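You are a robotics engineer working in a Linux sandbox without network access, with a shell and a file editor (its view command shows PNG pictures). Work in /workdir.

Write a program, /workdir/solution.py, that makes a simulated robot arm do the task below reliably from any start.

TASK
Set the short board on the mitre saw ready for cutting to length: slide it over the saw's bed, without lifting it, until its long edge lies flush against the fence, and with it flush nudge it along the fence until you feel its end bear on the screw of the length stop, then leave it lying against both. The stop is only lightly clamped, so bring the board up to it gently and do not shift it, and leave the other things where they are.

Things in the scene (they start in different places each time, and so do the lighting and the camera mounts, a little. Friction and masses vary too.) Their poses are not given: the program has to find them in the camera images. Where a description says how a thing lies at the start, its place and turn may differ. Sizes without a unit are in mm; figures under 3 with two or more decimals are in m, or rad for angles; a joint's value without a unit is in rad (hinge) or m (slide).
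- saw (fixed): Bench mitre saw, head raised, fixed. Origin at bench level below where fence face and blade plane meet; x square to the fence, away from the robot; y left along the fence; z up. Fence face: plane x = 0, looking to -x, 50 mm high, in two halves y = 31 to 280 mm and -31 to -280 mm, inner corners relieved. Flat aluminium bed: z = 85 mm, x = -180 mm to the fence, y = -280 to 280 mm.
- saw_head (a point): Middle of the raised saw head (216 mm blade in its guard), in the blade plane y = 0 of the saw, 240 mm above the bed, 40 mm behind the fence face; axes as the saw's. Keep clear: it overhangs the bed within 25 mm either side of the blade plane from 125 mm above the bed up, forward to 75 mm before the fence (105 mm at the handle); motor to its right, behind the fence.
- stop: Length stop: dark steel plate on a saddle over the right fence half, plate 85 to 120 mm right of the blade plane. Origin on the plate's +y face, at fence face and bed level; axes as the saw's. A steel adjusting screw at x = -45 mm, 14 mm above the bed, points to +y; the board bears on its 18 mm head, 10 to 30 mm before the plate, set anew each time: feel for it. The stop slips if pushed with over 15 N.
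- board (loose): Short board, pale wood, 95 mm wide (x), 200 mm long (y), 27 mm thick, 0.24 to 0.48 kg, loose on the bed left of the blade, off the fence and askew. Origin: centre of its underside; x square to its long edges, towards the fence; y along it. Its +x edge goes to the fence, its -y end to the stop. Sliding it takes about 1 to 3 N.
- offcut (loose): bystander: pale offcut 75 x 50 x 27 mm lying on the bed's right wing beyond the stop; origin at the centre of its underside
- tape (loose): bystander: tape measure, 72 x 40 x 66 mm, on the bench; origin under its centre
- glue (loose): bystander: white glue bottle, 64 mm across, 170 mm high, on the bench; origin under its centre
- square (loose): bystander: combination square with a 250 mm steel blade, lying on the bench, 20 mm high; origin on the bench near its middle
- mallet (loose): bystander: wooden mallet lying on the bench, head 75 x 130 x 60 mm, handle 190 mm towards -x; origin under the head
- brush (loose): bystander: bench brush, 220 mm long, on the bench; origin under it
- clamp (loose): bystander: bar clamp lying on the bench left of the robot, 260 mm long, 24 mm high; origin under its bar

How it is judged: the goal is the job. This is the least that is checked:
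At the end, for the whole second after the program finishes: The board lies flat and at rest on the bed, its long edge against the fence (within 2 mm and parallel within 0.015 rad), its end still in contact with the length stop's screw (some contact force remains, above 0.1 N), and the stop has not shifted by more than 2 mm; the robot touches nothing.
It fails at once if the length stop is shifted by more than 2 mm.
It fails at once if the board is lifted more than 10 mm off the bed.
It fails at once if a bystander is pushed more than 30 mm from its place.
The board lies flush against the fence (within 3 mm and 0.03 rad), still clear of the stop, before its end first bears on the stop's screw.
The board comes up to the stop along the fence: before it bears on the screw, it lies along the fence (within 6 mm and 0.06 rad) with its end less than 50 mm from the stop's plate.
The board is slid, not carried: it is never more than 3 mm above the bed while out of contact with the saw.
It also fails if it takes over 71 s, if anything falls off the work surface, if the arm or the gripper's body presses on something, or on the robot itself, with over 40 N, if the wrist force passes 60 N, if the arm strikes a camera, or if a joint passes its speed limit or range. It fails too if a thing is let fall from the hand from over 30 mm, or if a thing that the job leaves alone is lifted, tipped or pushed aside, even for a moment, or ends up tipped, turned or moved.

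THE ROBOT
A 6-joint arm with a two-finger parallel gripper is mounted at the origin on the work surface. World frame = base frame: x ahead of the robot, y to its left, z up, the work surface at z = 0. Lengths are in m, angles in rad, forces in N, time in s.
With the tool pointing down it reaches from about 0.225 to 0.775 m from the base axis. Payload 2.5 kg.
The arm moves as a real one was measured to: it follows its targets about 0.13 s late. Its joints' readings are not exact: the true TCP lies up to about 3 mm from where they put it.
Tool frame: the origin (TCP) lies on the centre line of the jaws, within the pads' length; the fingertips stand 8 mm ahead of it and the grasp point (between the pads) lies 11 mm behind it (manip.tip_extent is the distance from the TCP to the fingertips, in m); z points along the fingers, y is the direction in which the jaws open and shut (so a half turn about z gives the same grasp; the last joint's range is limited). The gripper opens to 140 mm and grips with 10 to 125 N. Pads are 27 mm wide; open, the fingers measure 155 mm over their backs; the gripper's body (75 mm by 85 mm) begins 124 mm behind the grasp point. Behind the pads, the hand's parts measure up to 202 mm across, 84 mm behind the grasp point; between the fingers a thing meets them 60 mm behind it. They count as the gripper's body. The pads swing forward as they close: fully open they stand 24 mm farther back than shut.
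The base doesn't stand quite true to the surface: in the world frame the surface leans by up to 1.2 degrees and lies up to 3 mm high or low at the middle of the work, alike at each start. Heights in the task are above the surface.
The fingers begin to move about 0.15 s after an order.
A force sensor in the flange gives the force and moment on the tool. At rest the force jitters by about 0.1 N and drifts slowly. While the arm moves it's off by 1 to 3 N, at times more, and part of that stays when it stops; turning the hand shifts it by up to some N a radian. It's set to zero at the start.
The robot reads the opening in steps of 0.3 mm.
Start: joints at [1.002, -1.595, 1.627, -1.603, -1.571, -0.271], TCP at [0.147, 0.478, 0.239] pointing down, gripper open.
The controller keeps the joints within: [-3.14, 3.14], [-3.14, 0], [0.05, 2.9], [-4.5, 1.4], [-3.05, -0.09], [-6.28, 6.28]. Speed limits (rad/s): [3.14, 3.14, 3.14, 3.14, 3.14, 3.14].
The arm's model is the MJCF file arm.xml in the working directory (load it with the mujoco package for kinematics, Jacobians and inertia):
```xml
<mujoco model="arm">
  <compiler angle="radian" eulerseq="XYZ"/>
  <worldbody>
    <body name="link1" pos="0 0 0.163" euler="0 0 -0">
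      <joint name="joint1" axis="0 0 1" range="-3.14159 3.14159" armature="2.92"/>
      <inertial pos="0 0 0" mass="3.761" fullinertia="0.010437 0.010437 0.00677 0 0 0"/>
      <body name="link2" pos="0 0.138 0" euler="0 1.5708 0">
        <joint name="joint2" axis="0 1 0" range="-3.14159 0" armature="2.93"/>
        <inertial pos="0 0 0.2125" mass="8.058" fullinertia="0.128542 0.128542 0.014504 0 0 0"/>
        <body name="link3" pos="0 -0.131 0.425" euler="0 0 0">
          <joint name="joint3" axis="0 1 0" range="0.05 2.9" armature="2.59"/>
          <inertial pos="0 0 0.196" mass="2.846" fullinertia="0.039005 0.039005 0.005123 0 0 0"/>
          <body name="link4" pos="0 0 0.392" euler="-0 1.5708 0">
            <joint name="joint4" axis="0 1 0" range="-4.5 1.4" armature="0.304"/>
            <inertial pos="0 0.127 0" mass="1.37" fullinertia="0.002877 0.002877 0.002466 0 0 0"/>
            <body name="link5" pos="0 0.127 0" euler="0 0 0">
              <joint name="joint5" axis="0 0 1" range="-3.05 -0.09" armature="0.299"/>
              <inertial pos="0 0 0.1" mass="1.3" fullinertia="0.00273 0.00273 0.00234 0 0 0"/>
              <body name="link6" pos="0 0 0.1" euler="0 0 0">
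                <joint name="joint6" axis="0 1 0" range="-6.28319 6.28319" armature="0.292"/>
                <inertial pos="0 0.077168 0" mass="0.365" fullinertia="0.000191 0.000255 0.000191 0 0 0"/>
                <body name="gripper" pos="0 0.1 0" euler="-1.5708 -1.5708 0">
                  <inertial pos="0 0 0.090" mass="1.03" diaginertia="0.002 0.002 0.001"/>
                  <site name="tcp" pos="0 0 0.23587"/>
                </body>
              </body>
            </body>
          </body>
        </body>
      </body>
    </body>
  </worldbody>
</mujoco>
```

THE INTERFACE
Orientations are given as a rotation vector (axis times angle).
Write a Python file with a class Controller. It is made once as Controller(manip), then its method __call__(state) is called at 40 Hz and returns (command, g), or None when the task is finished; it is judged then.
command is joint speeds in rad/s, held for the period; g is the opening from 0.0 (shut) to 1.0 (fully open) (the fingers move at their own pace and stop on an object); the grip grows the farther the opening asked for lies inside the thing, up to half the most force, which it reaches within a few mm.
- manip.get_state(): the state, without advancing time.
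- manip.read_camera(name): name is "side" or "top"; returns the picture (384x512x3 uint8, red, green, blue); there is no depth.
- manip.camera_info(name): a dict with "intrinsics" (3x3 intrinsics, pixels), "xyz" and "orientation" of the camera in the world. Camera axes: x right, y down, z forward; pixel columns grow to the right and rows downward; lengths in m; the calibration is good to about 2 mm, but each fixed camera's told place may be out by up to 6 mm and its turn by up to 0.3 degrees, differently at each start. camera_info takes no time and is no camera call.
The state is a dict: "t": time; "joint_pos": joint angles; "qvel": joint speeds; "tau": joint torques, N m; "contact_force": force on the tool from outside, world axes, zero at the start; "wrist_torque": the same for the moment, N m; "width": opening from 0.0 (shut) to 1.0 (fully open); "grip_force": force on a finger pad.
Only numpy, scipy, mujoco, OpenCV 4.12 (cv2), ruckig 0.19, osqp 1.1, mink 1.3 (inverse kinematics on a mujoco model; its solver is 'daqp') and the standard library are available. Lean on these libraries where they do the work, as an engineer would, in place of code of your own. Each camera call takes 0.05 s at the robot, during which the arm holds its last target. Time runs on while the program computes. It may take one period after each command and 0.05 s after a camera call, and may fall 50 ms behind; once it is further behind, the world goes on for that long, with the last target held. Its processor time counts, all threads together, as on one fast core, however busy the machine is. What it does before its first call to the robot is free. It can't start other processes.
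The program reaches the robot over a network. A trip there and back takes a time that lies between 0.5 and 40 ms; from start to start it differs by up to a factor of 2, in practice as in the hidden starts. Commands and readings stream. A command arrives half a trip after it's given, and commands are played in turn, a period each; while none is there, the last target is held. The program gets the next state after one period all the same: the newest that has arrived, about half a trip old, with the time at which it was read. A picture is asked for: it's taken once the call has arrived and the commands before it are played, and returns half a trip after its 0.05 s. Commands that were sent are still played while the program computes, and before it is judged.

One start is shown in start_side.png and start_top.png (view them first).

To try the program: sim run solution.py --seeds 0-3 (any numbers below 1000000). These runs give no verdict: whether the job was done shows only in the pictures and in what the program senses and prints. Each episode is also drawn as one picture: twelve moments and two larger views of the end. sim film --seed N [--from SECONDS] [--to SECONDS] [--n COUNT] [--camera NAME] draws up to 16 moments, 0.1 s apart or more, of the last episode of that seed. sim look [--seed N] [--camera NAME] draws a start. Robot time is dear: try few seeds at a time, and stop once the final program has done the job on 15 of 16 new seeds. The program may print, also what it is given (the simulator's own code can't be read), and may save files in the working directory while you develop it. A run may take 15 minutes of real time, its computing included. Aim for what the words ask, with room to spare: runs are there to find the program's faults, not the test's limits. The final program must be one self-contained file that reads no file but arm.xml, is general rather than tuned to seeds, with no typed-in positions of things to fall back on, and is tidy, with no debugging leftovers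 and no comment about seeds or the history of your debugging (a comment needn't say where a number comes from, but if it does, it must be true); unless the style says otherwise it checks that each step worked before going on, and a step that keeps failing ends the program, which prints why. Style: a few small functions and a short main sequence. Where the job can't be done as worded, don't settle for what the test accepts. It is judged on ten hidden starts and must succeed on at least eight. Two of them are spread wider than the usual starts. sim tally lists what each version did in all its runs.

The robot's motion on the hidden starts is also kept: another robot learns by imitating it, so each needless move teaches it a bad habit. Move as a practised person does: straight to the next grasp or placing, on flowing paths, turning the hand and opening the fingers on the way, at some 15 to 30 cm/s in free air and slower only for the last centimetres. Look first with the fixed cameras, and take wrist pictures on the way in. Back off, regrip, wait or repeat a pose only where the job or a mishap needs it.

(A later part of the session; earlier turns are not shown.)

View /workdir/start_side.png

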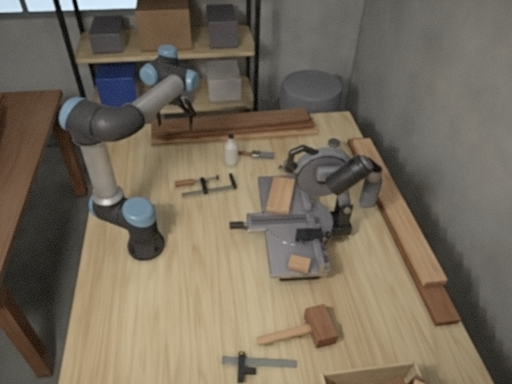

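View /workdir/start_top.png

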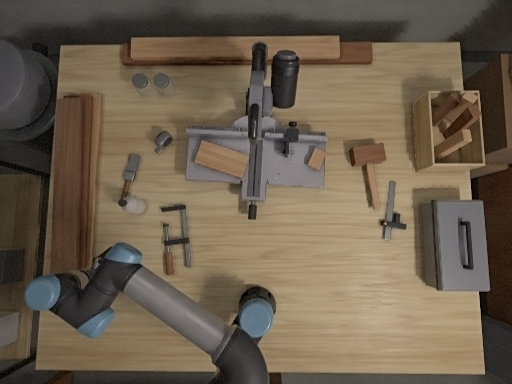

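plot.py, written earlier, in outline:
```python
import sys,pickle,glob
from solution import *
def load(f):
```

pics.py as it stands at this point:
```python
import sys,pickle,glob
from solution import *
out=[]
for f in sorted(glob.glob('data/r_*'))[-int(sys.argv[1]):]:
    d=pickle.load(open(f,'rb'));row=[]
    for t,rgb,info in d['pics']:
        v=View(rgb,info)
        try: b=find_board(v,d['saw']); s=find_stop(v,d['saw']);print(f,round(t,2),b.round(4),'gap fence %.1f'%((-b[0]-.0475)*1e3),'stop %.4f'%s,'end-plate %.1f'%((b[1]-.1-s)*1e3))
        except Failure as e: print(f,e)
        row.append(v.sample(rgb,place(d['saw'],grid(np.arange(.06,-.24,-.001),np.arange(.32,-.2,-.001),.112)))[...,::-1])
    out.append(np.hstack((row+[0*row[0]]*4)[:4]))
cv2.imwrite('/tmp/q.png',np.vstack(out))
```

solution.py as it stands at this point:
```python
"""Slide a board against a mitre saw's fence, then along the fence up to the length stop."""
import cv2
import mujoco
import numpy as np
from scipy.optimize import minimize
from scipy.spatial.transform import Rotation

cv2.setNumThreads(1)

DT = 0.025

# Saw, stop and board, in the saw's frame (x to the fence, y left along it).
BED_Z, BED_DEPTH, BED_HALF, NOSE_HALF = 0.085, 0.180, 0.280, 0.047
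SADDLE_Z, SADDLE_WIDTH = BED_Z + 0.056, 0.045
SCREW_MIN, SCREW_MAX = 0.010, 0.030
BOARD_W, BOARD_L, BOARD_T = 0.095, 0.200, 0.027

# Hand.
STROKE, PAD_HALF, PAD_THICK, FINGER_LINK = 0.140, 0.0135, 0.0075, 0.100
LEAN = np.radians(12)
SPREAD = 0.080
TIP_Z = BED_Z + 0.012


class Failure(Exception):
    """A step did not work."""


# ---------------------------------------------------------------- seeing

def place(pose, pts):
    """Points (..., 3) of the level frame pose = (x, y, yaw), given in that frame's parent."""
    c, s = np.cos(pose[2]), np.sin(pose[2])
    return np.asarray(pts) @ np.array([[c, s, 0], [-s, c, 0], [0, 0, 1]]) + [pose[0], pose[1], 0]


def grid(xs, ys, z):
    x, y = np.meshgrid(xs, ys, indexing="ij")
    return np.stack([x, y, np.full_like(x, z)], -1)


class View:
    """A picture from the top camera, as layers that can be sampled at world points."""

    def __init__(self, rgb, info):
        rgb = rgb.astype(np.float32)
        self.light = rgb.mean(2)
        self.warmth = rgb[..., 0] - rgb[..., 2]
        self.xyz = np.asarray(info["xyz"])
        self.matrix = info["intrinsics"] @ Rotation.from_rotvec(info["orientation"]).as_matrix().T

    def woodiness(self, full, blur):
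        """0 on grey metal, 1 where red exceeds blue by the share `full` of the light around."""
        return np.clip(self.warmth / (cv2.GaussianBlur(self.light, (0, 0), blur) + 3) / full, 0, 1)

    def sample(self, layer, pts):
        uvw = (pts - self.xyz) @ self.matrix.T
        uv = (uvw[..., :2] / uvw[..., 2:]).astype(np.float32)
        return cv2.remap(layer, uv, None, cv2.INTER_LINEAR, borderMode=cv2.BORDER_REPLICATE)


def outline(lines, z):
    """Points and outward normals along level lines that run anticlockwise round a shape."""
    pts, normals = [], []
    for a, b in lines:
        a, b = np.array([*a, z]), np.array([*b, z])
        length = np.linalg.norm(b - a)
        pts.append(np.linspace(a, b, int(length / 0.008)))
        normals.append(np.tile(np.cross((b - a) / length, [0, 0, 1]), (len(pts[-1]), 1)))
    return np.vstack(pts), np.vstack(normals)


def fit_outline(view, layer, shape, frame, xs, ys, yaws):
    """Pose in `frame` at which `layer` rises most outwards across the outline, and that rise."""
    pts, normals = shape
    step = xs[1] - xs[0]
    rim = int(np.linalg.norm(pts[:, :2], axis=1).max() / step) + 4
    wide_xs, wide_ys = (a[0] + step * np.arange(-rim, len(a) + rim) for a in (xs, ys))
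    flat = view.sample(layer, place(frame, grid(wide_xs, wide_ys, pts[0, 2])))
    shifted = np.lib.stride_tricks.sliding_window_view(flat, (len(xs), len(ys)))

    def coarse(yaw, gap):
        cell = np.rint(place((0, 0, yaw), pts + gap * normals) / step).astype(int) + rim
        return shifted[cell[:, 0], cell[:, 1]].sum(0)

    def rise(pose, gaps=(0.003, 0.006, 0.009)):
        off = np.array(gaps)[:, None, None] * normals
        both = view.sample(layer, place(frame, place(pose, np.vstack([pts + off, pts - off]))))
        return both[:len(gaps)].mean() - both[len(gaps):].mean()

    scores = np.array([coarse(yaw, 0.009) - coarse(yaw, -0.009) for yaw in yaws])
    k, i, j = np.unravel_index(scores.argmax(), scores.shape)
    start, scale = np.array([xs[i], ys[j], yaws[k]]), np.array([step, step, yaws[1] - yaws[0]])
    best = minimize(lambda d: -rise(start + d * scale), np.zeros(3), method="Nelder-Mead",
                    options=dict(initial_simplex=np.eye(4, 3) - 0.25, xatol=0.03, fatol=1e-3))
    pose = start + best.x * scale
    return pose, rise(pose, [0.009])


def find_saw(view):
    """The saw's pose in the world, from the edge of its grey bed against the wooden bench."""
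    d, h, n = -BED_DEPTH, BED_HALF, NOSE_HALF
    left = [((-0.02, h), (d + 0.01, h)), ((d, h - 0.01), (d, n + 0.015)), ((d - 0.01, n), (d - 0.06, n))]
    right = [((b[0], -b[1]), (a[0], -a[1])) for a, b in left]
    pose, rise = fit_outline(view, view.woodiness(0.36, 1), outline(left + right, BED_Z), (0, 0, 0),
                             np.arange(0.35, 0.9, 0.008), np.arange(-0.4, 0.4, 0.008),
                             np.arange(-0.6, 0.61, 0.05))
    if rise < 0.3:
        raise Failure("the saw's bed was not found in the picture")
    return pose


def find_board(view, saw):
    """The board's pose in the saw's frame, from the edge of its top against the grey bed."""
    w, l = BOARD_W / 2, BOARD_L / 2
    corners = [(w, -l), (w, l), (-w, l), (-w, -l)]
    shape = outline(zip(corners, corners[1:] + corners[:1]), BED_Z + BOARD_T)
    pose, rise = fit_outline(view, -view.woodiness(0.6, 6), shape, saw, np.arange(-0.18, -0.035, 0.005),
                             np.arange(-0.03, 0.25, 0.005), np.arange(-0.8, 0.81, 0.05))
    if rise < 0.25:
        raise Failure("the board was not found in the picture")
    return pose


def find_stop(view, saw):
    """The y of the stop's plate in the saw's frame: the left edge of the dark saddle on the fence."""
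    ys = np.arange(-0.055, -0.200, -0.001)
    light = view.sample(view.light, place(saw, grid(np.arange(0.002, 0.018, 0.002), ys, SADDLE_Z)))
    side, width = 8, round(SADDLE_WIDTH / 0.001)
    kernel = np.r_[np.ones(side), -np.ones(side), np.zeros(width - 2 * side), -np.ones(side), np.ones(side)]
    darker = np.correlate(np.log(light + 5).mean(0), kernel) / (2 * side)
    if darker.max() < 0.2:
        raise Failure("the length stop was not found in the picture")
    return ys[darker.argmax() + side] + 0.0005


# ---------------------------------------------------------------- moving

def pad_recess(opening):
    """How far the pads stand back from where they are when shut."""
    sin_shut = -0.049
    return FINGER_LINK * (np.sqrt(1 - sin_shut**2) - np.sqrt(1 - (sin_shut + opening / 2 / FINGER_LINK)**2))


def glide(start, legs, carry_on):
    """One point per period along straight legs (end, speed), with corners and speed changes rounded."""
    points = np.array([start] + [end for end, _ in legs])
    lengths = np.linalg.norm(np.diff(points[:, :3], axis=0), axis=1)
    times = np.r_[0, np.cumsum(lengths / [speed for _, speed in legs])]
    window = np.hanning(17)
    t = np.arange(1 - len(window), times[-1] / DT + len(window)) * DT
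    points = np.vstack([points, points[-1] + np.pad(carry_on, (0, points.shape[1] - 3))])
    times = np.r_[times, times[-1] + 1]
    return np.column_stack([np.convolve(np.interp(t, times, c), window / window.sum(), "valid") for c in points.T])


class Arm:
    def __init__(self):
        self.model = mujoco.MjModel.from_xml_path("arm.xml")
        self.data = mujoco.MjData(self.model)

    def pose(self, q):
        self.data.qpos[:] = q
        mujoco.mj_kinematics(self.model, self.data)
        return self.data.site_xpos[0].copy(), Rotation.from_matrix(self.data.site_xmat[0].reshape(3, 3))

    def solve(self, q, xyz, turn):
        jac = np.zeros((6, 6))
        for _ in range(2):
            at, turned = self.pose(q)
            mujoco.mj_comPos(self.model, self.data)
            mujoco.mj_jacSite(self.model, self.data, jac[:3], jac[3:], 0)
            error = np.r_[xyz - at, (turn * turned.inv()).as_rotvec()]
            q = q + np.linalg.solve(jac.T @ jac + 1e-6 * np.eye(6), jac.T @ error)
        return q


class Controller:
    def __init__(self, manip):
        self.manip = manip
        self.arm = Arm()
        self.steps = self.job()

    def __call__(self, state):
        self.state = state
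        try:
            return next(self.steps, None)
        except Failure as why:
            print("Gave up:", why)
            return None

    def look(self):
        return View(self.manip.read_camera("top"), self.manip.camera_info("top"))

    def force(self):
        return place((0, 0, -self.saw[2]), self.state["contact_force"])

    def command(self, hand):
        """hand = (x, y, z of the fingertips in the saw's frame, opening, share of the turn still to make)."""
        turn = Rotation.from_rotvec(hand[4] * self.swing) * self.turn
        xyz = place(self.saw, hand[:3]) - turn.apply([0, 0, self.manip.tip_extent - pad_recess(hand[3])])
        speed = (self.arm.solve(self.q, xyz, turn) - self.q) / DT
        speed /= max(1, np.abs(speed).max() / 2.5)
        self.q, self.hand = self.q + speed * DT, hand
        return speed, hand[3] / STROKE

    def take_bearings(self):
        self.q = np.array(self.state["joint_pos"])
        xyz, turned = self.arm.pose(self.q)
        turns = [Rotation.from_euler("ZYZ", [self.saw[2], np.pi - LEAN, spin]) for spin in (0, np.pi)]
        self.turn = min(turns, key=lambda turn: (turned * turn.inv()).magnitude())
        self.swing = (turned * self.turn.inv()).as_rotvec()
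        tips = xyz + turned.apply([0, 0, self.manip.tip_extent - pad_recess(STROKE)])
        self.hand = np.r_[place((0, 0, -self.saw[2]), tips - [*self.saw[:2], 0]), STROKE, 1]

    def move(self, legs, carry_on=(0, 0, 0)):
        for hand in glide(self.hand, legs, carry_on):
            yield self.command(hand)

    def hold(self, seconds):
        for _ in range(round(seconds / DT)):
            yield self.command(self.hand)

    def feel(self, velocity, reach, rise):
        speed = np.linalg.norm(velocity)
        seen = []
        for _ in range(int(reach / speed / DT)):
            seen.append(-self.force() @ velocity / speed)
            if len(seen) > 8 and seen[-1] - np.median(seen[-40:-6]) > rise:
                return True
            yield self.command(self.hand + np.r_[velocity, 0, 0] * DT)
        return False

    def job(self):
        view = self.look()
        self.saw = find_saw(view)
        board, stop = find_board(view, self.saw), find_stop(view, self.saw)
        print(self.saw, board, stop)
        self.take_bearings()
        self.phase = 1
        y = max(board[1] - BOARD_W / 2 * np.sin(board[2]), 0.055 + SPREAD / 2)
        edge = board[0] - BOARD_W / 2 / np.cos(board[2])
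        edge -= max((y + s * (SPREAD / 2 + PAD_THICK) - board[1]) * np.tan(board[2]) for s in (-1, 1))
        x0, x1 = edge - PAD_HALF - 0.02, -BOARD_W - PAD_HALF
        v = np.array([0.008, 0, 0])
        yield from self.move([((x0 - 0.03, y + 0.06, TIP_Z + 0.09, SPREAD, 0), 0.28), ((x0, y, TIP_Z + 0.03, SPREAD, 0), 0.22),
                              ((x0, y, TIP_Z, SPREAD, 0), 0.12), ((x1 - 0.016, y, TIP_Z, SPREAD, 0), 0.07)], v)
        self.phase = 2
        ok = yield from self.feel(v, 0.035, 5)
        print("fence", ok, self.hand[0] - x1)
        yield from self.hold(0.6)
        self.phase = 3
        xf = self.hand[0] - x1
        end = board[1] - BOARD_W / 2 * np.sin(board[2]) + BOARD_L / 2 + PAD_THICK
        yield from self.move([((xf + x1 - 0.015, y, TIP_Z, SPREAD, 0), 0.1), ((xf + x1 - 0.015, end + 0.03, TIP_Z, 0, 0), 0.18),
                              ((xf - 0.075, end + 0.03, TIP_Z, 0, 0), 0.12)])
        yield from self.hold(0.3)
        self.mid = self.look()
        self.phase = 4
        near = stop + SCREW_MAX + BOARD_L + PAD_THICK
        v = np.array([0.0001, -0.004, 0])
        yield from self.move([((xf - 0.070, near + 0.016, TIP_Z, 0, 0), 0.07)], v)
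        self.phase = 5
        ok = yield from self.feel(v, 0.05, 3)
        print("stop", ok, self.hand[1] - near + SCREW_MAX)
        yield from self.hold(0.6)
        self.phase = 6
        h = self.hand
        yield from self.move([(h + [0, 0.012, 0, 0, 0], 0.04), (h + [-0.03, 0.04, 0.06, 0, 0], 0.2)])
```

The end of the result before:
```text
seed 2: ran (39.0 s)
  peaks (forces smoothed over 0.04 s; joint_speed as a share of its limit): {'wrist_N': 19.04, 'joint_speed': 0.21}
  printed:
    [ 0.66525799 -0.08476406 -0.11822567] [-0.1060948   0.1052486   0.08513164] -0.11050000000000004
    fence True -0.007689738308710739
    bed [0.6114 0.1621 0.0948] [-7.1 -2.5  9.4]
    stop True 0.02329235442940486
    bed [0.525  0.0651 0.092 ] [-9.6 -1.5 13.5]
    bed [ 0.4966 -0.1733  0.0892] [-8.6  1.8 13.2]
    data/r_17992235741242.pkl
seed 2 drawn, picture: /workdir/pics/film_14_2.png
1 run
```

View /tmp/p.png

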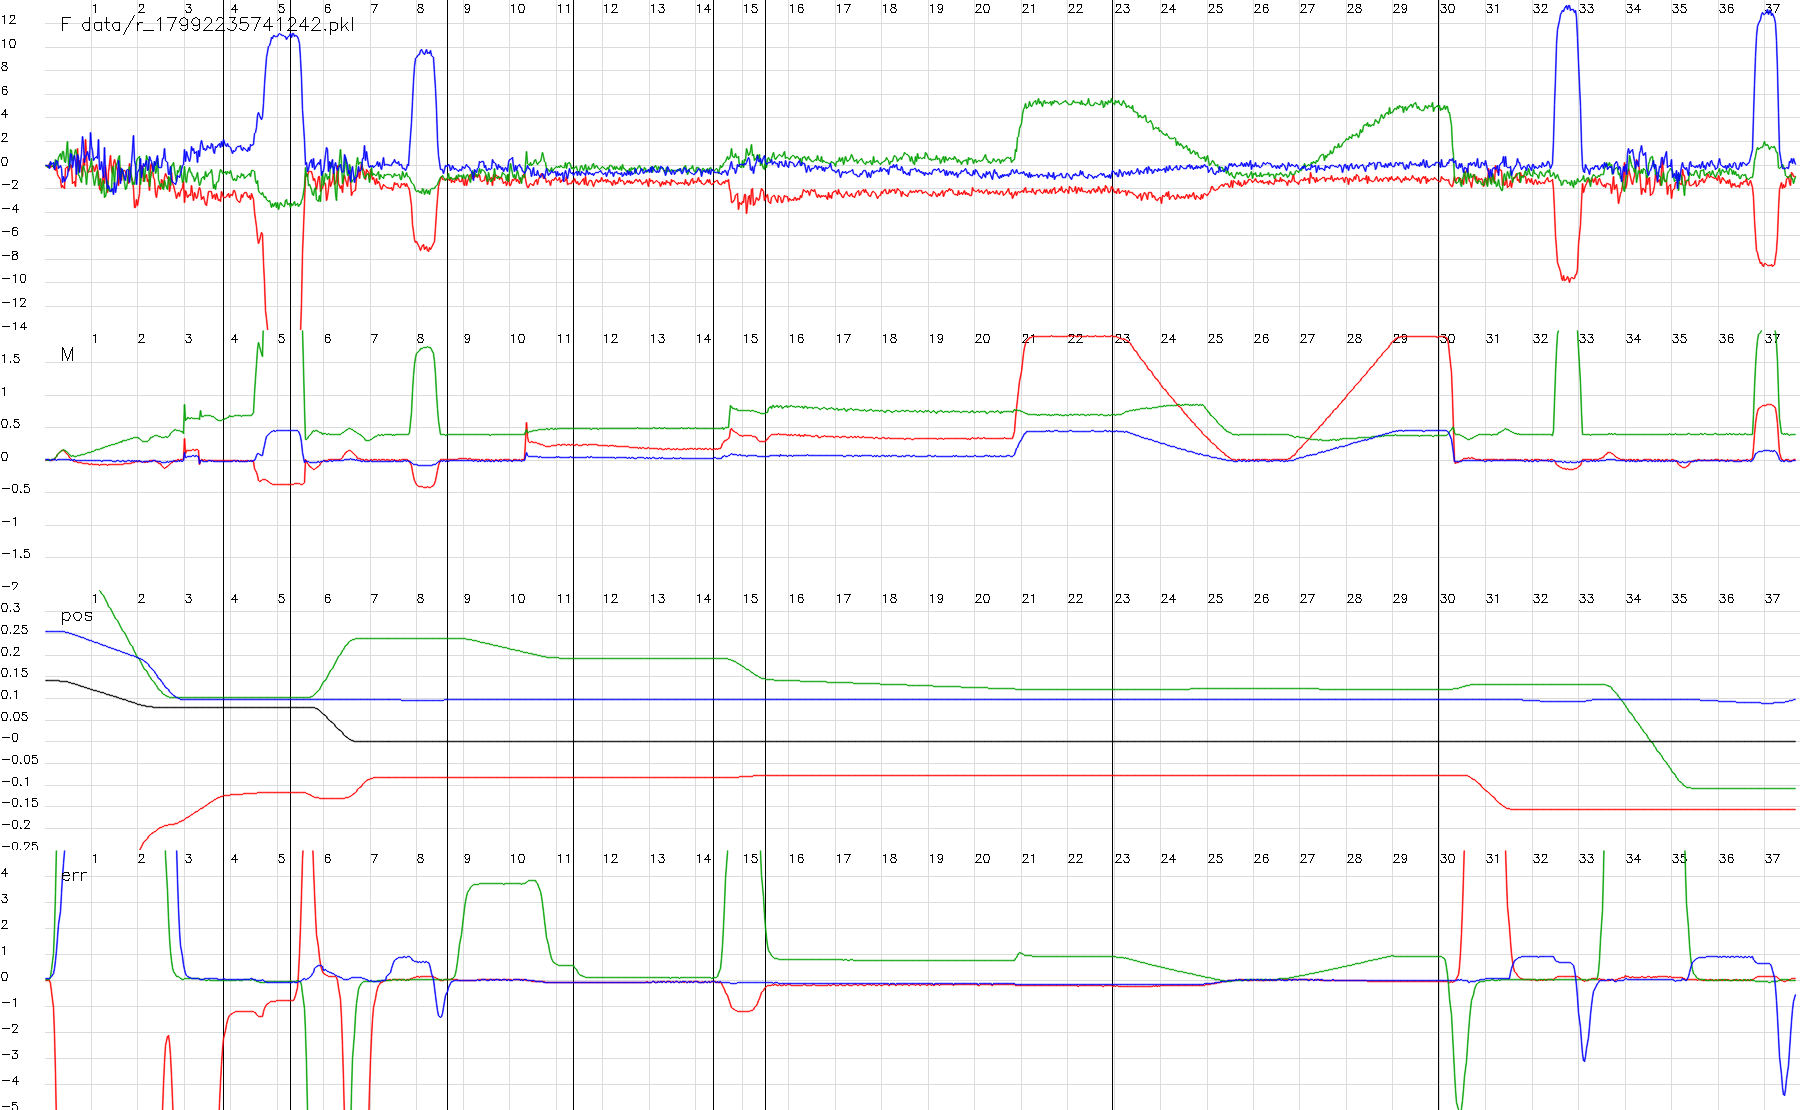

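```bash
cd /workdir; cat > /tmp/a.py <<'E'
import sys;sys.path.insert(0,'/workdir')
from plot import *
d=load(sorted(glob.glob('data/r_*'))[-1]);t=d['t'];M=d['M'];P=d['P'];H=d['H']
M0=M[(t>9.3)&(t<10.1)].mean(0);M0=M[(t>25.8)&(t<26.5)].mean(0);print(M0,M[(t>25.8)&(t<26.5)].std(0))
def show(a,b,n):
    I=np.nonzero((t>a)&(t<b))[0]
    for i in I[::n]:
        s=slice(i,i+n);print('%.2f'%t[s].mean(),((M[s].mean(0)-M0)/.336).round(3),(P[s].mean(0)*1e3).round(3),(H[s,1].mean()*1e3).round(3))
    print()
show(10.2,14.4,6);show(20.6,21.4,1);show(21.4,30,6)
E
python /tmp/a.py
```

```text
[ 0.00184102  0.39321701 -0.01449741] [0.00387382 0.00334732 0.00318187]
10.29 [0.287 0.032 0.066] [-82.687 207.1    97.   ] 203.397
10.44 [0.856 0.136 0.206] [-82.725 203.467  96.982] 199.647
10.59 [0.762 0.187 0.191] [-82.748 199.721  96.949] 196.035
10.74 [0.656 0.24  0.166] [-82.765 196.21   96.919] 193.767
10.89 [0.642 0.251 0.157] [-82.772 194.033  96.906] 193.073
11.04 [0.685 0.26  0.174] [-82.777 193.209  96.903] 192.622
11.19 [0.694 0.268 0.171] [-82.783 192.722  96.897] 192.172
11.34 [0.693 0.265 0.173] [-82.784 192.27   96.896] 191.735
11.49 [0.679 0.265 0.167] [-82.781 191.867  96.899] 191.61
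11.64 [0.693 0.263 0.175] [-82.783 191.727  96.896] 191.61
11.79 [0.692 0.262 0.172] [-82.784 191.717  96.892] 191.61
11.94 [0.675 0.266 0.164] [-82.781 191.712  96.899] 191.61
12.09 [0.648 0.271 0.163] [-82.779 191.71   96.903] 191.61
12.24 [0.632 0.274 0.155] [-82.779 191.707  96.903] 191.61
12.39 [0.604 0.263 0.147] [-82.777 191.701  96.904] 191.61
12.54 [0.595 0.28  0.145] [-82.777 191.7    96.909] 191.61
12.69 [0.568 0.279 0.135] [-82.774 191.696  96.911] 191.61
12.84 [0.545 0.28  0.142] [-82.773 191.693  96.912] 191.61
12.99 [0.53  0.274 0.133] [-82.771 191.691  96.914] 191.61
13.14 [0.509 0.284 0.124] [-82.767 191.688  96.92 ] 191.61
13.29 [0.494 0.286 0.125] [-82.767 191.688  96.921] 191.61
13.44 [0.495 0.276 0.121] [-82.765 191.687  96.922] 191.61
13.59 [0.495 0.279 0.122] [-82.767 191.687  96.92 ] 191.61
13.74 [0.493 0.278 0.122] [-82.767 191.688  96.922] 191.61
13.89 [0.505 0.285 0.124] [-82.767 191.688  96.92 ] 191.61
14.04 [0.501 0.281 0.118] [-82.766 191.688  96.922] 191.61
14.19 [0.499 0.282 0.123] [-82.769 191.688  96.918] 191.61
14.34 [0.496 0.274 0.128] [-82.765 191.687  96.924] 191.61

20.62 [0.993 1.066 0.209] [-77.346 122.452  96.852] 121.692
20.65 [1.003 1.063 0.225] [-77.344 122.351  96.848] 121.592
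20.68 [0.982 1.048 0.213] [-77.337 122.254  96.853] 121.492
20.70 [0.968 1.03  0.231] [-77.337 122.154  96.852] 121.392
20.73 [0.977 1.045 0.229] [-77.334 122.053  96.856] 121.292
20.75 [0.992 1.037 0.229] [-77.328 121.952  96.854] 121.192
20.77 [0.986 1.041 0.223] [-77.33  121.848  96.851] 121.092
20.80 [0.991 1.031 0.209] [-77.325 121.754  96.856] 120.992
20.82 [0.959 0.999 0.22 ] [-77.318 121.646  96.855] 120.892
20.85 [1.301 1.147 0.294] [-77.321 121.55   96.852] 120.792
20.88 [1.915 1.086 0.452] [-77.331 121.505  96.84 ] 120.692
20.90 [2.331 1.121 0.551] [-77.331 121.471  96.844] 120.592
20.93 [2.745 1.091 0.637] [-77.335 121.43   96.841] 120.492
20.95 [3.177 1.09  0.753] [-77.338 121.403  96.838] 120.392
20.98 [3.61  1.077 0.855] [-77.344 121.365  96.835] 120.292
21.00 [4.03  1.038 0.972] [-77.341 121.331  96.834] 120.292
21.02 [4.449 1.028 1.077] [-77.348 121.304  96.831] 120.292
21.05 [4.869 0.999 1.169] [-77.347 121.273  96.83 ] 120.292
21.07 [5.135 0.985 1.246] [-77.346 121.251  96.832] 120.292
21.10 [5.334 0.951 1.267] [-77.347 121.239  96.83 ] 120.292
21.12 [5.465 0.959 1.337] [-77.35  121.229  96.832] 120.292
21.15 [5.522 0.929 1.329] [-77.348 121.221  96.833] 120.292
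21.18 [5.593 0.925 1.355] [-77.347 121.219  96.836] 120.292
21.20 [5.605 0.906 1.353] [-77.351 121.216  96.83 ] 120.292
21.23 [5.621 0.91  1.358] [-77.348 121.217  96.837] 120.292
21.25 [5.636 0.903 1.368] [-77.353 121.211  96.83 ] 120.292
21.27 [5.646 0.891 1.363] [-77.353 121.215  96.83 ] 120.292
21.30 [5.647 0.899 1.355] [-77.353 121.215  96.83 ] 120.292
21.32 [5.669 0.893 1.355] [-77.351 121.212  96.831] 120.292
21.35 [5.646 0.888 1.37 ] [-77.351 121.208  96.83 ] 120.292
21.38 [5.666 0.896 1.351] [-77.351 121.212  96.831] 120.292

21.49 [5.657 0.901 1.364] [-77.349 121.212  96.832] 120.292
21.64 [5.667 0.892 1.362] [-77.35  121.212  96.831] 120.292
21.79 [5.655 0.897 1.365] [-77.349 121.212  96.832] 120.292
21.94 [5.657 0.887 1.355] [-77.349 121.211  96.832] 120.292
22.09 [5.669 0.897 1.367] [-77.349 121.211  96.832] 120.292
22.24 [5.662 0.898 1.362] [-77.35  121.212  96.83 ] 120.292
22.39 [5.664 0.899 1.359] [-77.348 121.212  96.832] 120.292
22.54 [5.655 0.893 1.366] [-77.348 121.212  96.832] 120.292
22.69 [5.658 0.896 1.362] [-77.35  121.212  96.83 ] 120.292
22.84 [5.659 0.885 1.368] [-77.35  121.212  96.83 ] 120.292
22.99 [5.661 0.896 1.366] [-77.351 121.213  96.829] 120.307
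23.14 [5.573 0.932 1.346] [-77.357 121.245  96.83 ] 120.39
23.29 [5.429 1.056 1.307] [-77.363 121.304  96.83 ] 120.48
23.44 [5.058 1.118 1.216] [-77.361 121.325  96.83 ] 120.57
23.59 [4.621 1.171 1.1  ] [-77.358 121.345  96.832] 120.66
23.74 [4.194 1.205 1.002] [-77.357 121.368  96.832] 120.75
23.89 [3.776 1.25  0.9  ] [-77.353 121.391  96.836] 120.84
24.04 [3.354 1.296 0.8  ] [-77.351 121.416  96.835] 120.93
24.19 [2.975 1.327 0.704] [-77.349 121.443  96.834] 121.02
24.34 [2.603 1.341 0.61 ] [-77.345 121.473  96.838] 121.11
24.49 [2.233 1.347 0.523] [-77.34  121.505  96.84 ] 121.2
24.64 [1.858 1.357 0.431] [-77.336 121.534  96.841] 121.29
24.79 [1.504 1.355 0.344] [-77.332 121.565  96.84 ] 121.38
24.94 [1.154 1.27  0.265] [-77.319 121.598  96.847] 121.47
25.09 [0.841 0.889 0.19 ] [-77.278 121.633  96.871] 121.56
25.24 [0.529 0.528 0.126] [-77.226 121.669  96.906] 121.65
25.39 [0.245 0.222 0.058] [-77.177 121.708  96.946] 121.74
25.54 [0.043 0.03  0.01 ] [-77.136 121.755  96.985] 121.792
25.69 [ 0.003 -0.009 -0.004] [-77.121 121.786  97.001] 121.792
25.84 [-0.005  0.004  0.   ] [-77.122 121.795  96.999] 121.792
25.99 [-0.004  0.003  0.003] [-77.121 121.795  97.   ] 121.792
26.14 [ 0.     0.006 -0.002] [-77.123 121.797  97.   ] 121.792
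26.29 [ 0.006 -0.007 -0.005] [-77.122 121.795  96.999] 121.792
26.44 [ 0.006 -0.001  0.008] [-77.122 121.794  96.999] 121.79
26.59 [0.004 0.004 0.004] [-77.12  121.776  97.001] 121.725
26.74 [ 0.041 -0.023  0.007] [-77.115 121.702  97.001] 121.635
26.89 [ 0.263 -0.099  0.068] [-77.116 121.662  97.002] 121.545
27.04 [ 0.613 -0.143  0.157] [-77.116 121.625  97.003] 121.455
27.19 [ 0.951 -0.2    0.245] [-77.117 121.59   97.001] 121.365
27.34 [ 1.313 -0.234  0.322] [-77.119 121.554  97.001] 121.275
27.49 [ 1.672 -0.26   0.415] [-77.123 121.523  96.998] 121.185
27.64 [ 2.029 -0.263  0.502] [-77.126 121.488  96.997] 121.095
27.79 [ 2.392 -0.248  0.594] [-77.134 121.459  96.995] 121.005
27.94 [ 2.745 -0.203  0.678] [-77.14  121.427  96.993] 120.915
28.09 [ 3.126 -0.18   0.775] [-77.147 121.398  96.993] 120.825
28.24 [ 3.495 -0.158  0.867] [-77.154 121.367  96.991] 120.735
28.39 [ 3.865 -0.139  0.952] [-77.158 121.336  96.992] 120.645
28.54 [ 4.246 -0.111  1.043] [-77.165 121.312  96.989] 120.555
28.69 [ 4.622 -0.089  1.145] [-77.172 121.278  96.988] 120.465
28.84 [ 4.996 -0.062  1.231] [-77.179 121.251  96.987] 120.375
28.99 [ 5.377 -0.034  1.324] [-77.186 121.223  96.986] 120.3
29.14 [ 5.616 -0.041  1.383] [-77.191 121.202  96.984] 120.292
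29.29 [ 5.653 -0.055  1.382] [-77.19  121.201  96.986] 120.292
29.44 [ 5.644 -0.058  1.394] [-77.189 121.203  96.988] 120.292
29.59 [ 5.653 -0.059  1.387] [-77.189 121.201  96.988] 120.292
29.74 [ 5.645 -0.05   1.384] [-77.188 121.203  96.988] 120.292
29.89 [ 5.644 -0.056  1.39 ] [-77.189 121.203  96.987] 120.292
30.04 [ 5.651 -0.055  1.392] [-77.188 121.203  96.988] 120.313
```

```bash
cd /workdir; python - <<'E'
s=open('solution.py').read()
see=s[s.index('# ---------------------------------------------------------------- seeing'):s.index('# ---------------------------------------------------------------- moving')]
see=see.replace('''        self.xyz = np.asarray(info["xyz"])
        self.matrix = info["intrinsics"] @ Rotation.from_rotvec(info["orientation"]).as_matrix().T
''','''        self.xyz = BASE_TURN.apply(info["xyz"]) + BASE_XYZ
        turn = BASE_TURN * Rotation.from_rotvec(info["orientation"])
        self.matrix = info["intrinsics"] @ turn.as_matrix().T
''').replace("sampled at world points","sampled at points over the bench").replace("pose in the world","pose on the bench")
see=see.replace('''

# ------''','''

# ------''')
see+='''def is_set(board, stop):
    """Whether the board is seen at the fence and the screw, as nearly as the camera can tell."""
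    gap = board[1] - BOARD_L / 2 - stop
    return abs(board[0] + BOARD_W / 2) < 0.007 and abs(board[2]) < 0.06 and gap < SCREW_MAX + 0.007


'''
head='''"""Set a board on a mitre saw: push it flush to the fence, then along the fence to the length stop.

The top camera finds saw, board and stop. Two spread fingertips square the board up against the
fence; the shut fingers then push its far end until the wrist feels the stop's screw.
"""
from collections import deque

import cv2
import mujoco
import numpy as np
from scipy.optimize import minimize
from scipy.spatial.transform import Rotation

cv2.setNumThreads(1)

DT = 0.025
ATTEMPTS = 3

# How the robot's base stands relative to the level bench: the same at each start, calibrated by touch.
BASE_TURN = Rotation.from_rotvec([-0.009, 0.021, 0])
BASE_XYZ = np.array([0, 0, 0.0076])

# Sizes of saw, stop and board. The saw's frame has x towards the fence and y left along it.
BED_Z, BED_DEPTH, BED_HALF, NOSE_HALF = 0.085, 0.180, 0.280, 0.047
SADDLE_Z, SADDLE_WIDTH = BED_Z + 0.056, 0.045
SCREW_MAX = 0.030
BOARD_W, BOARD_L, BOARD_T = 0.095, 0.200, 0.027

# Sizes of the hand.
STROKE, PAD_HALF, PAD_THICK, FINGER_LINK = 0.140, 0.0135, 0.0075, 0.100
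LEVER = 0.336             # from the fingertips to the point that the wrist moment is taken about

LEAN = np.radians(12)     # the hand leans back, which keeps the wrist clear of the saw's head
TIP_Z = BED_Z + 0.011     # height of the fingertips while they push
SPREAD = 0.090            # opening while they push the long edge
NUDGE_X = -0.074          # the end is pushed outside its middle, which turns the front to the fence,
NUDGE_SLANT = 0.04        # and slightly towards the fence, which keeps the rear there
DOUBT = 0.013             # allowance for the camera's and the arm's errors
CLEAR = DOUBT + 0.012     # room left when passing the board
MAX_FORCE = 30.0


class Failure(Exception):
    """A step did not work."""


'''
tail='''# ---------------------------------------------------------------- moving

def pad_recess(opening):
    """How far the pads, swinging on their links, stand back from where they are when shut."""
    shut = -0.049
    swung = np.arcsin(np.sin(shut) + opening / 2 / FINGER_LINK)
    return FINGER_LINK * (np.cos(shut) - np.cos(swung))


def waypoint(x, y, z=TIP_Z, opening=0.0):
    """Fingertips in the saw's frame, opening, and the share of the hand's turn that is still to make."""
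    return np.array([x, y, z, opening, 0.0])


def glide(start, legs, end_velocity):
    """One waypoint per period along straight legs (end, speed), with corners and speed changes rounded."""
    points = np.array([start] + [end for end, _ in legs])
    lengths = np.linalg.norm(np.diff(points[:, :3], axis=0), axis=1)
    times = np.r_[0, np.cumsum(lengths / [speed for _, speed in legs])]
    window = np.hanning(19)
    t = np.arange(3 - len(window), times[-1] / DT + len(window) - 2) * DT
    points = np.vstack([points, points[-1] + np.r_[end_velocity, 0, 0]])
    times = np.r_[times, times[-1] + 1]
    return np.column_stack([np.convolve(np.interp(t, times, column), window / window.sum(), "valid")
                            for column in points.T])


class Arm:
    """The arm's kinematics, in the bench's frame."""

    def __init__(self):
        self.model = mujoco.MjModel.from_xml_path("arm.xml")
        self.data = mujoco.MjData(self.model)

    def pose(self, q):
        self.data.qpos[:] = q
        mujoco.mj_kinematics(self.model, self.data)
        tcp = self.data.site("tcp")
        return BASE_TURN.apply(tcp.xpos) + BASE_XYZ, BASE_TURN * Rotation.from_matrix(tcp.xmat.reshape(3, 3))

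    def solve(self, q, xyz, turn):
        """Joint angles near q that put the TCP at the given pose."""
        jac = np.zeros((6, 6))
        for _ in range(2):
            at, turned = self.pose(q)
            mujoco.mj_comPos(self.model, self.data)
            mujoco.mj_jacSite(self.model, self.data, jac[:3], jac[3:], self.model.site("tcp").id)
            error = BASE_TURN.inv().apply([xyz - at, (turn * turned.inv()).as_rotvec()]).ravel()
            q = q + np.linalg.solve(jac.T @ jac + 1e-6 * np.eye(6), jac.T @ error)
        return q


class Controller:
    def __init__(self, manip):
        self.manip = manip
        self.arm = Arm()
        self.moments = deque(maxlen=10)
        self.steps = self.job()

    def __call__(self, state):
        self.state = state
        self.moments.append(np.array(state["wrist_torque"]))
        return next(self.steps, None)

    def look(self):
        return View(self.manip.read_camera("top"), self.manip.camera_info("top"))

    def take_bearings(self):
        """Express where the hand is, and the turn that sets its jaws along the fence, in the saw's frame."""
        self.q = np.array(self.state["joint_pos"])
        xyz, turned = self.arm.pose(self.q)
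        turns = [Rotation.from_euler("ZYZ", [self.saw[2], np.pi - LEAN, spin]) for spin in (0, np.pi)]
        self.turn = min(turns, key=lambda turn: (turned * turn.inv()).magnitude())
        self.swing = (turned * self.turn.inv()).as_rotvec()
        tips = xyz + turned.apply([0, 0, self.manip.tip_extent - pad_recess(STROKE)])
        self.hand = np.r_[place((0, 0, -self.saw[2]), tips - [*self.saw[:2], 0]), STROKE, 1]
        self.home = self.hand

    def command(self, hand):
        """The command that takes the hand to a waypoint in one period."""
        turn = Rotation.from_rotvec(hand[4] * self.swing) * self.turn
        xyz = place(self.saw, hand[:3]) - turn.apply([0, 0, self.manip.tip_extent - pad_recess(hand[3])])
        speed = (self.arm.solve(self.q, xyz, turn) - self.q) / DT
        speed /= max(1, np.abs(speed).max() / 2.5)
        self.q, self.hand = self.q + speed * DT, hand
        return speed, float(np.clip(hand[3] / STROKE, 0, 1))

    def move(self, legs, end_velocity=(0, 0, 0), max_force=MAX_FORCE):
        for hand in glide(self.hand, legs, end_velocity):
            if np.linalg.norm(self.state["contact_force"]) > max_force:
                raise Failure("the hand ran into something")
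            yield self.command(hand)

    def feel(self, what, velocity, reach, firm):
        """Creep on until the push is `firm` N above the sliding force, slowing when it starts to rise.

        The push is read from the wrist moment, which is far steadier than the wrist force.
        """
        axis = place(self.saw * [0, 0, 1], np.cross([0, 0, 1], velocity)) / np.linalg.norm(velocity)
        start, sliding = self.hand, np.median(self.moments, axis=0)
        for _ in range(round(10 / DT)):
            rise = (self.moments[-1] - sliding) @ axis / LEVER
            if rise > firm:
                return
            if np.linalg.norm(self.hand - start) > reach:
                break
            yield self.command(self.hand + np.r_[velocity, 0, 0] * DT * (1 if rise < 0.4 * firm else 0.25))
        raise Failure(f"the board was not felt to bear on {what}")

    # ------------------------------------------------------------ the job

    def push_to_fence(self, board):
        """Square the board up against the fence. Returns the fence's x as felt and the y of the board's far end."""
        middle = board[1] - BOARD_W / 2 * np.sin(board[2])
        y = max(middle, 0.050 + SPREAD / 2)  # both fingers must have the left fence half opposite them
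        fingers = y + np.array([-1, 1]) * (SPREAD / 2 + PAD_THICK)
        edge = board[0] - BOARD_W / 2 / np.cos(board[2]) - (fingers - board[1]) * np.tan(board[2])
        flush = -BOARD_W - PAD_HALF
        behind = min(edge.min() - PAD_HALF, flush) - CLEAR
        creep = np.array([0.014, 0, 0])
        yield from self.move([(waypoint(behind - 0.05, y + 0.06, TIP_Z + 0.09, SPREAD), 0.28),
                              (waypoint(behind, y, TIP_Z, SPREAD), 0.20),
                              (waypoint(flush - DOUBT - 0.002, y, TIP_Z, SPREAD), 0.08)], creep)
        yield from self.feel("the fence", creep, 2 * DOUBT + 0.004, firm=9.0)
        return self.hand[0] - flush, middle + BOARD_L / 2

    def nudge_to_stop(self, fence, end, stop):
        """Go round the board's corner, shutting the fingers, and push its end until it bears on the screw."""
        behind = end + PAD_THICK + CLEAR
        near = min(stop + SCREW_MAX + DOUBT + BOARD_L + PAD_THICK, behind - CLEAR + DOUBT)
        outside, x = self.hand[0] - 0.016, fence + NUDGE_X
        creep = 0.008 * np.array([NUDGE_SLANT, -1, 0])
        yield from self.move([(waypoint(outside, self.hand[1], opening=SPREAD), 0.10),
                              (waypoint(outside, behind + 0.008), 0.20),
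                              (waypoint(x - NUDGE_SLANT * (behind - near), behind + 0.004), 0.14),
                              (waypoint(x, near), 0.065)], creep)
        yield from self.feel("the stop's screw", creep, near - (stop + BOARD_L + PAD_THICK - 0.005), firm=3.5)

    def withdraw(self):
        """Ease off straight back, so that the board stays put, then lift the hand away."""
        yield from self.move([(self.hand + [0, 0.004, 0, 0, 0], 0.01),
                              (self.hand + [-0.05, 0.05, 0.07, 0, 0], 0.22)])

    def go_home(self):
        """After a mishap: back away from the board and clear the camera's view."""
        away = self.hand + [-0.01, 0.01, 0.005, 0, 0]
        above = np.r_[away[0] - 0.03, away[1], self.home[2], away[3:]]
        yield from self.move([(away, 0.05), (above, 0.2), (self.home, 0.28)], max_force=np.inf)
        for _ in range(10):
            yield self.command(self.hand)

    def job(self):
        for _ in range(ATTEMPTS):
            self.hand = None
            try:
                view = self.look()
                self.saw = find_saw(view)
                board, stop = find_board(view, self.saw), find_stop(view, self.saw)
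                self.take_bearings()
                fence, end = yield from self.push_to_fence(board)
                yield from self.nudge_to_stop(fence, end, stop)
                yield from self.withdraw()
                if not is_set(find_board(self.look(), self.saw), stop):
                    raise Failure("the board is not seen against both fence and stop")
                print("The board lies against the fence and the stop.")
                return
            except Failure as why:
                print("Step failed:", why)
            if self.hand is not None:
                yield from self.go_home()
        print(f"Giving up after {ATTEMPTS} attempts.")
'''
open('solution.py','w').write(head+see+tail)
E
cat > mkdev.sh <<'E'
#!/bin/bash
cp solution.py dev.py
echo "PROBE=${1:-0}" >> dev.py
cat >> dev.py <<'X'
import pickle, time
_Base = Controller
class Controller(_Base):
    def __init__(s, manip):
        super().__init__(manip); s.log=[]; s.pics=[]; s.phase=0; s.notes={}
    def look(s):
        rgb=s.manip.read_camera('top'); info=s.manip.camera_info('top'); s.pics.append((s.state['t'],rgb,info))
        return View(rgb,info)
    def move(s,*a,**k):
        s.phase+=1
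        yield from super().move(*a,**k)
    def feel(s,what,*a,**k):
        s.phase+=1
        yield from super().feel(what,*a,**k)
        s.notes[what]=s.hand.copy()
    def job(s):
        yield from super().job()
        if PROBE:
            for x,y in ((-.04,.24),(-.16,.24),(-.16,-.12)):
                yield from s.move([(waypoint(x,s.hand[1],max(s.hand[2],TIP_Z+.01)),.15),(waypoint(x,y,TIP_Z+.01),.2),(waypoint(x,y,TIP_Z-.002),.05)])
                for _ in range(10): yield s.command(s.hand)
                m0=s.moments[-1];f0=s.state['contact_force']
                while np.linalg.norm(s.moments[-1]-m0)<.15 and s.state['contact_force'][2]-f0[2]<3: yield s.command(s.hand+[0,0,-.004*DT,0,0])
                p,r=s.arm.pose(s.state['joint_pos']);p=p+r.apply([0,0,.008]);print('bed',p[:2].round(3),round((p[2]-.0028-BED_Z)*1e3,1))
                yield from s.move([(waypoint(x,y,TIP_Z+.01),.1)])
    def __call__(s, st):
        r=super().__call__(st)
        s.log.append((st,s.hand.copy() if s.hand is not None else np.zeros(5),s.phase))
        if r is None:
            name='data/r_%d.pkl'%(time.time()*1e4)
            pickle.dump(dict(log=s.log,pics=s.pics,saw=s.saw,notes=s.notes),open(name,'wb')); print(name)
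        return r
X
E
./mkdev.sh 1; sim run dev.py --seeds 3-5; python plot.py 3; python pics.py 3
```

View /tmp/p.png

View /tmp/q.png

```text
seed 3: ran (31.77 s)
  peaks (forces smoothed over 0.04 s; joint_speed as a share of its limit): {'wrist_N': 30.01, 'joint_speed': 0.25}
  printed:
    Step failed: the hand ran into something
    The board lies against the fence and the stop.
    bed [0.542 0.244] 1.0
    bed [0.422 0.24 ] 1.1
    bed [ 0.432 -0.12 ] 0.5
    data/r_17992238264563.pkl
seed 4: ran (26.2 s)
  peaks (forces smoothed over 0.04 s; joint_speed as a share of its limit): {'wrist_N': 28.03, 'joint_speed': 0.24}
  printed:
    The board lies against the fence and the stop.
    bed [0.599 0.139] 0.7
    bed [0.48  0.154] 0.8
    bed [ 0.434 -0.203] 0.6
    data/r_17992238139047.pkl
seed 5: ran (25.5 s)
  peaks (forces smoothed over 0.04 s; joint_speed as a share of its limit): {'wrist_N': 23.45, 'joint_speed': 0.32}
  printed:
    The board lies against the fence and the stop.
    bed [0.552 0.135] 0.7
    bed [0.432 0.142] 0.8
    bed [ 0.409 -0.217] 0.7
    data/r_17992238108100.pkl
seed 3 drawn, picture: /workdir/pics/film_17_3.png
seed 4 drawn, picture: /workdir/pics/film_17_4.png
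seed 5 drawn, picture: /workdir/pics/film_17_5.png
3 run
data/r_17992238108100.pkl 0.0 [-0.1014  0.1054  0.2643] gap fence 53.9 stop -0.0885 end-plate 93.9
data/r_17992238108100.pkl 11.7 [-0.0488  0.0302 -0.0252] gap fence 1.3 stop -0.0895 end-plate 19.7
data/r_17992238139047.pkl 0.0 [-0.093   0.1125  0.0278] gap fence 45.5 stop -0.1055 end-plate 118.0
data/r_17992238139047.pkl 12.38 [-0.0479  0.0115  0.0005] gap fence 0.4 stop -0.1055 end-plate 17.0
data/r_17992238264563.pkl 0.0 [-0.0993  0.1113 -0.2274] gap fence 51.8 stop -0.0905 end-plate 101.8
data/r_17992238264563.pkl 7.65 [-0.047   0.1234 -0.0059] gap fence -0.5 stop -0.0905 end-plate 113.9
data/r_17992238264563.pkl 18.07 [-0.0476  0.0289 -0.0045] gap fence 0.1 stop -0.0905 end-plate 19.4
```

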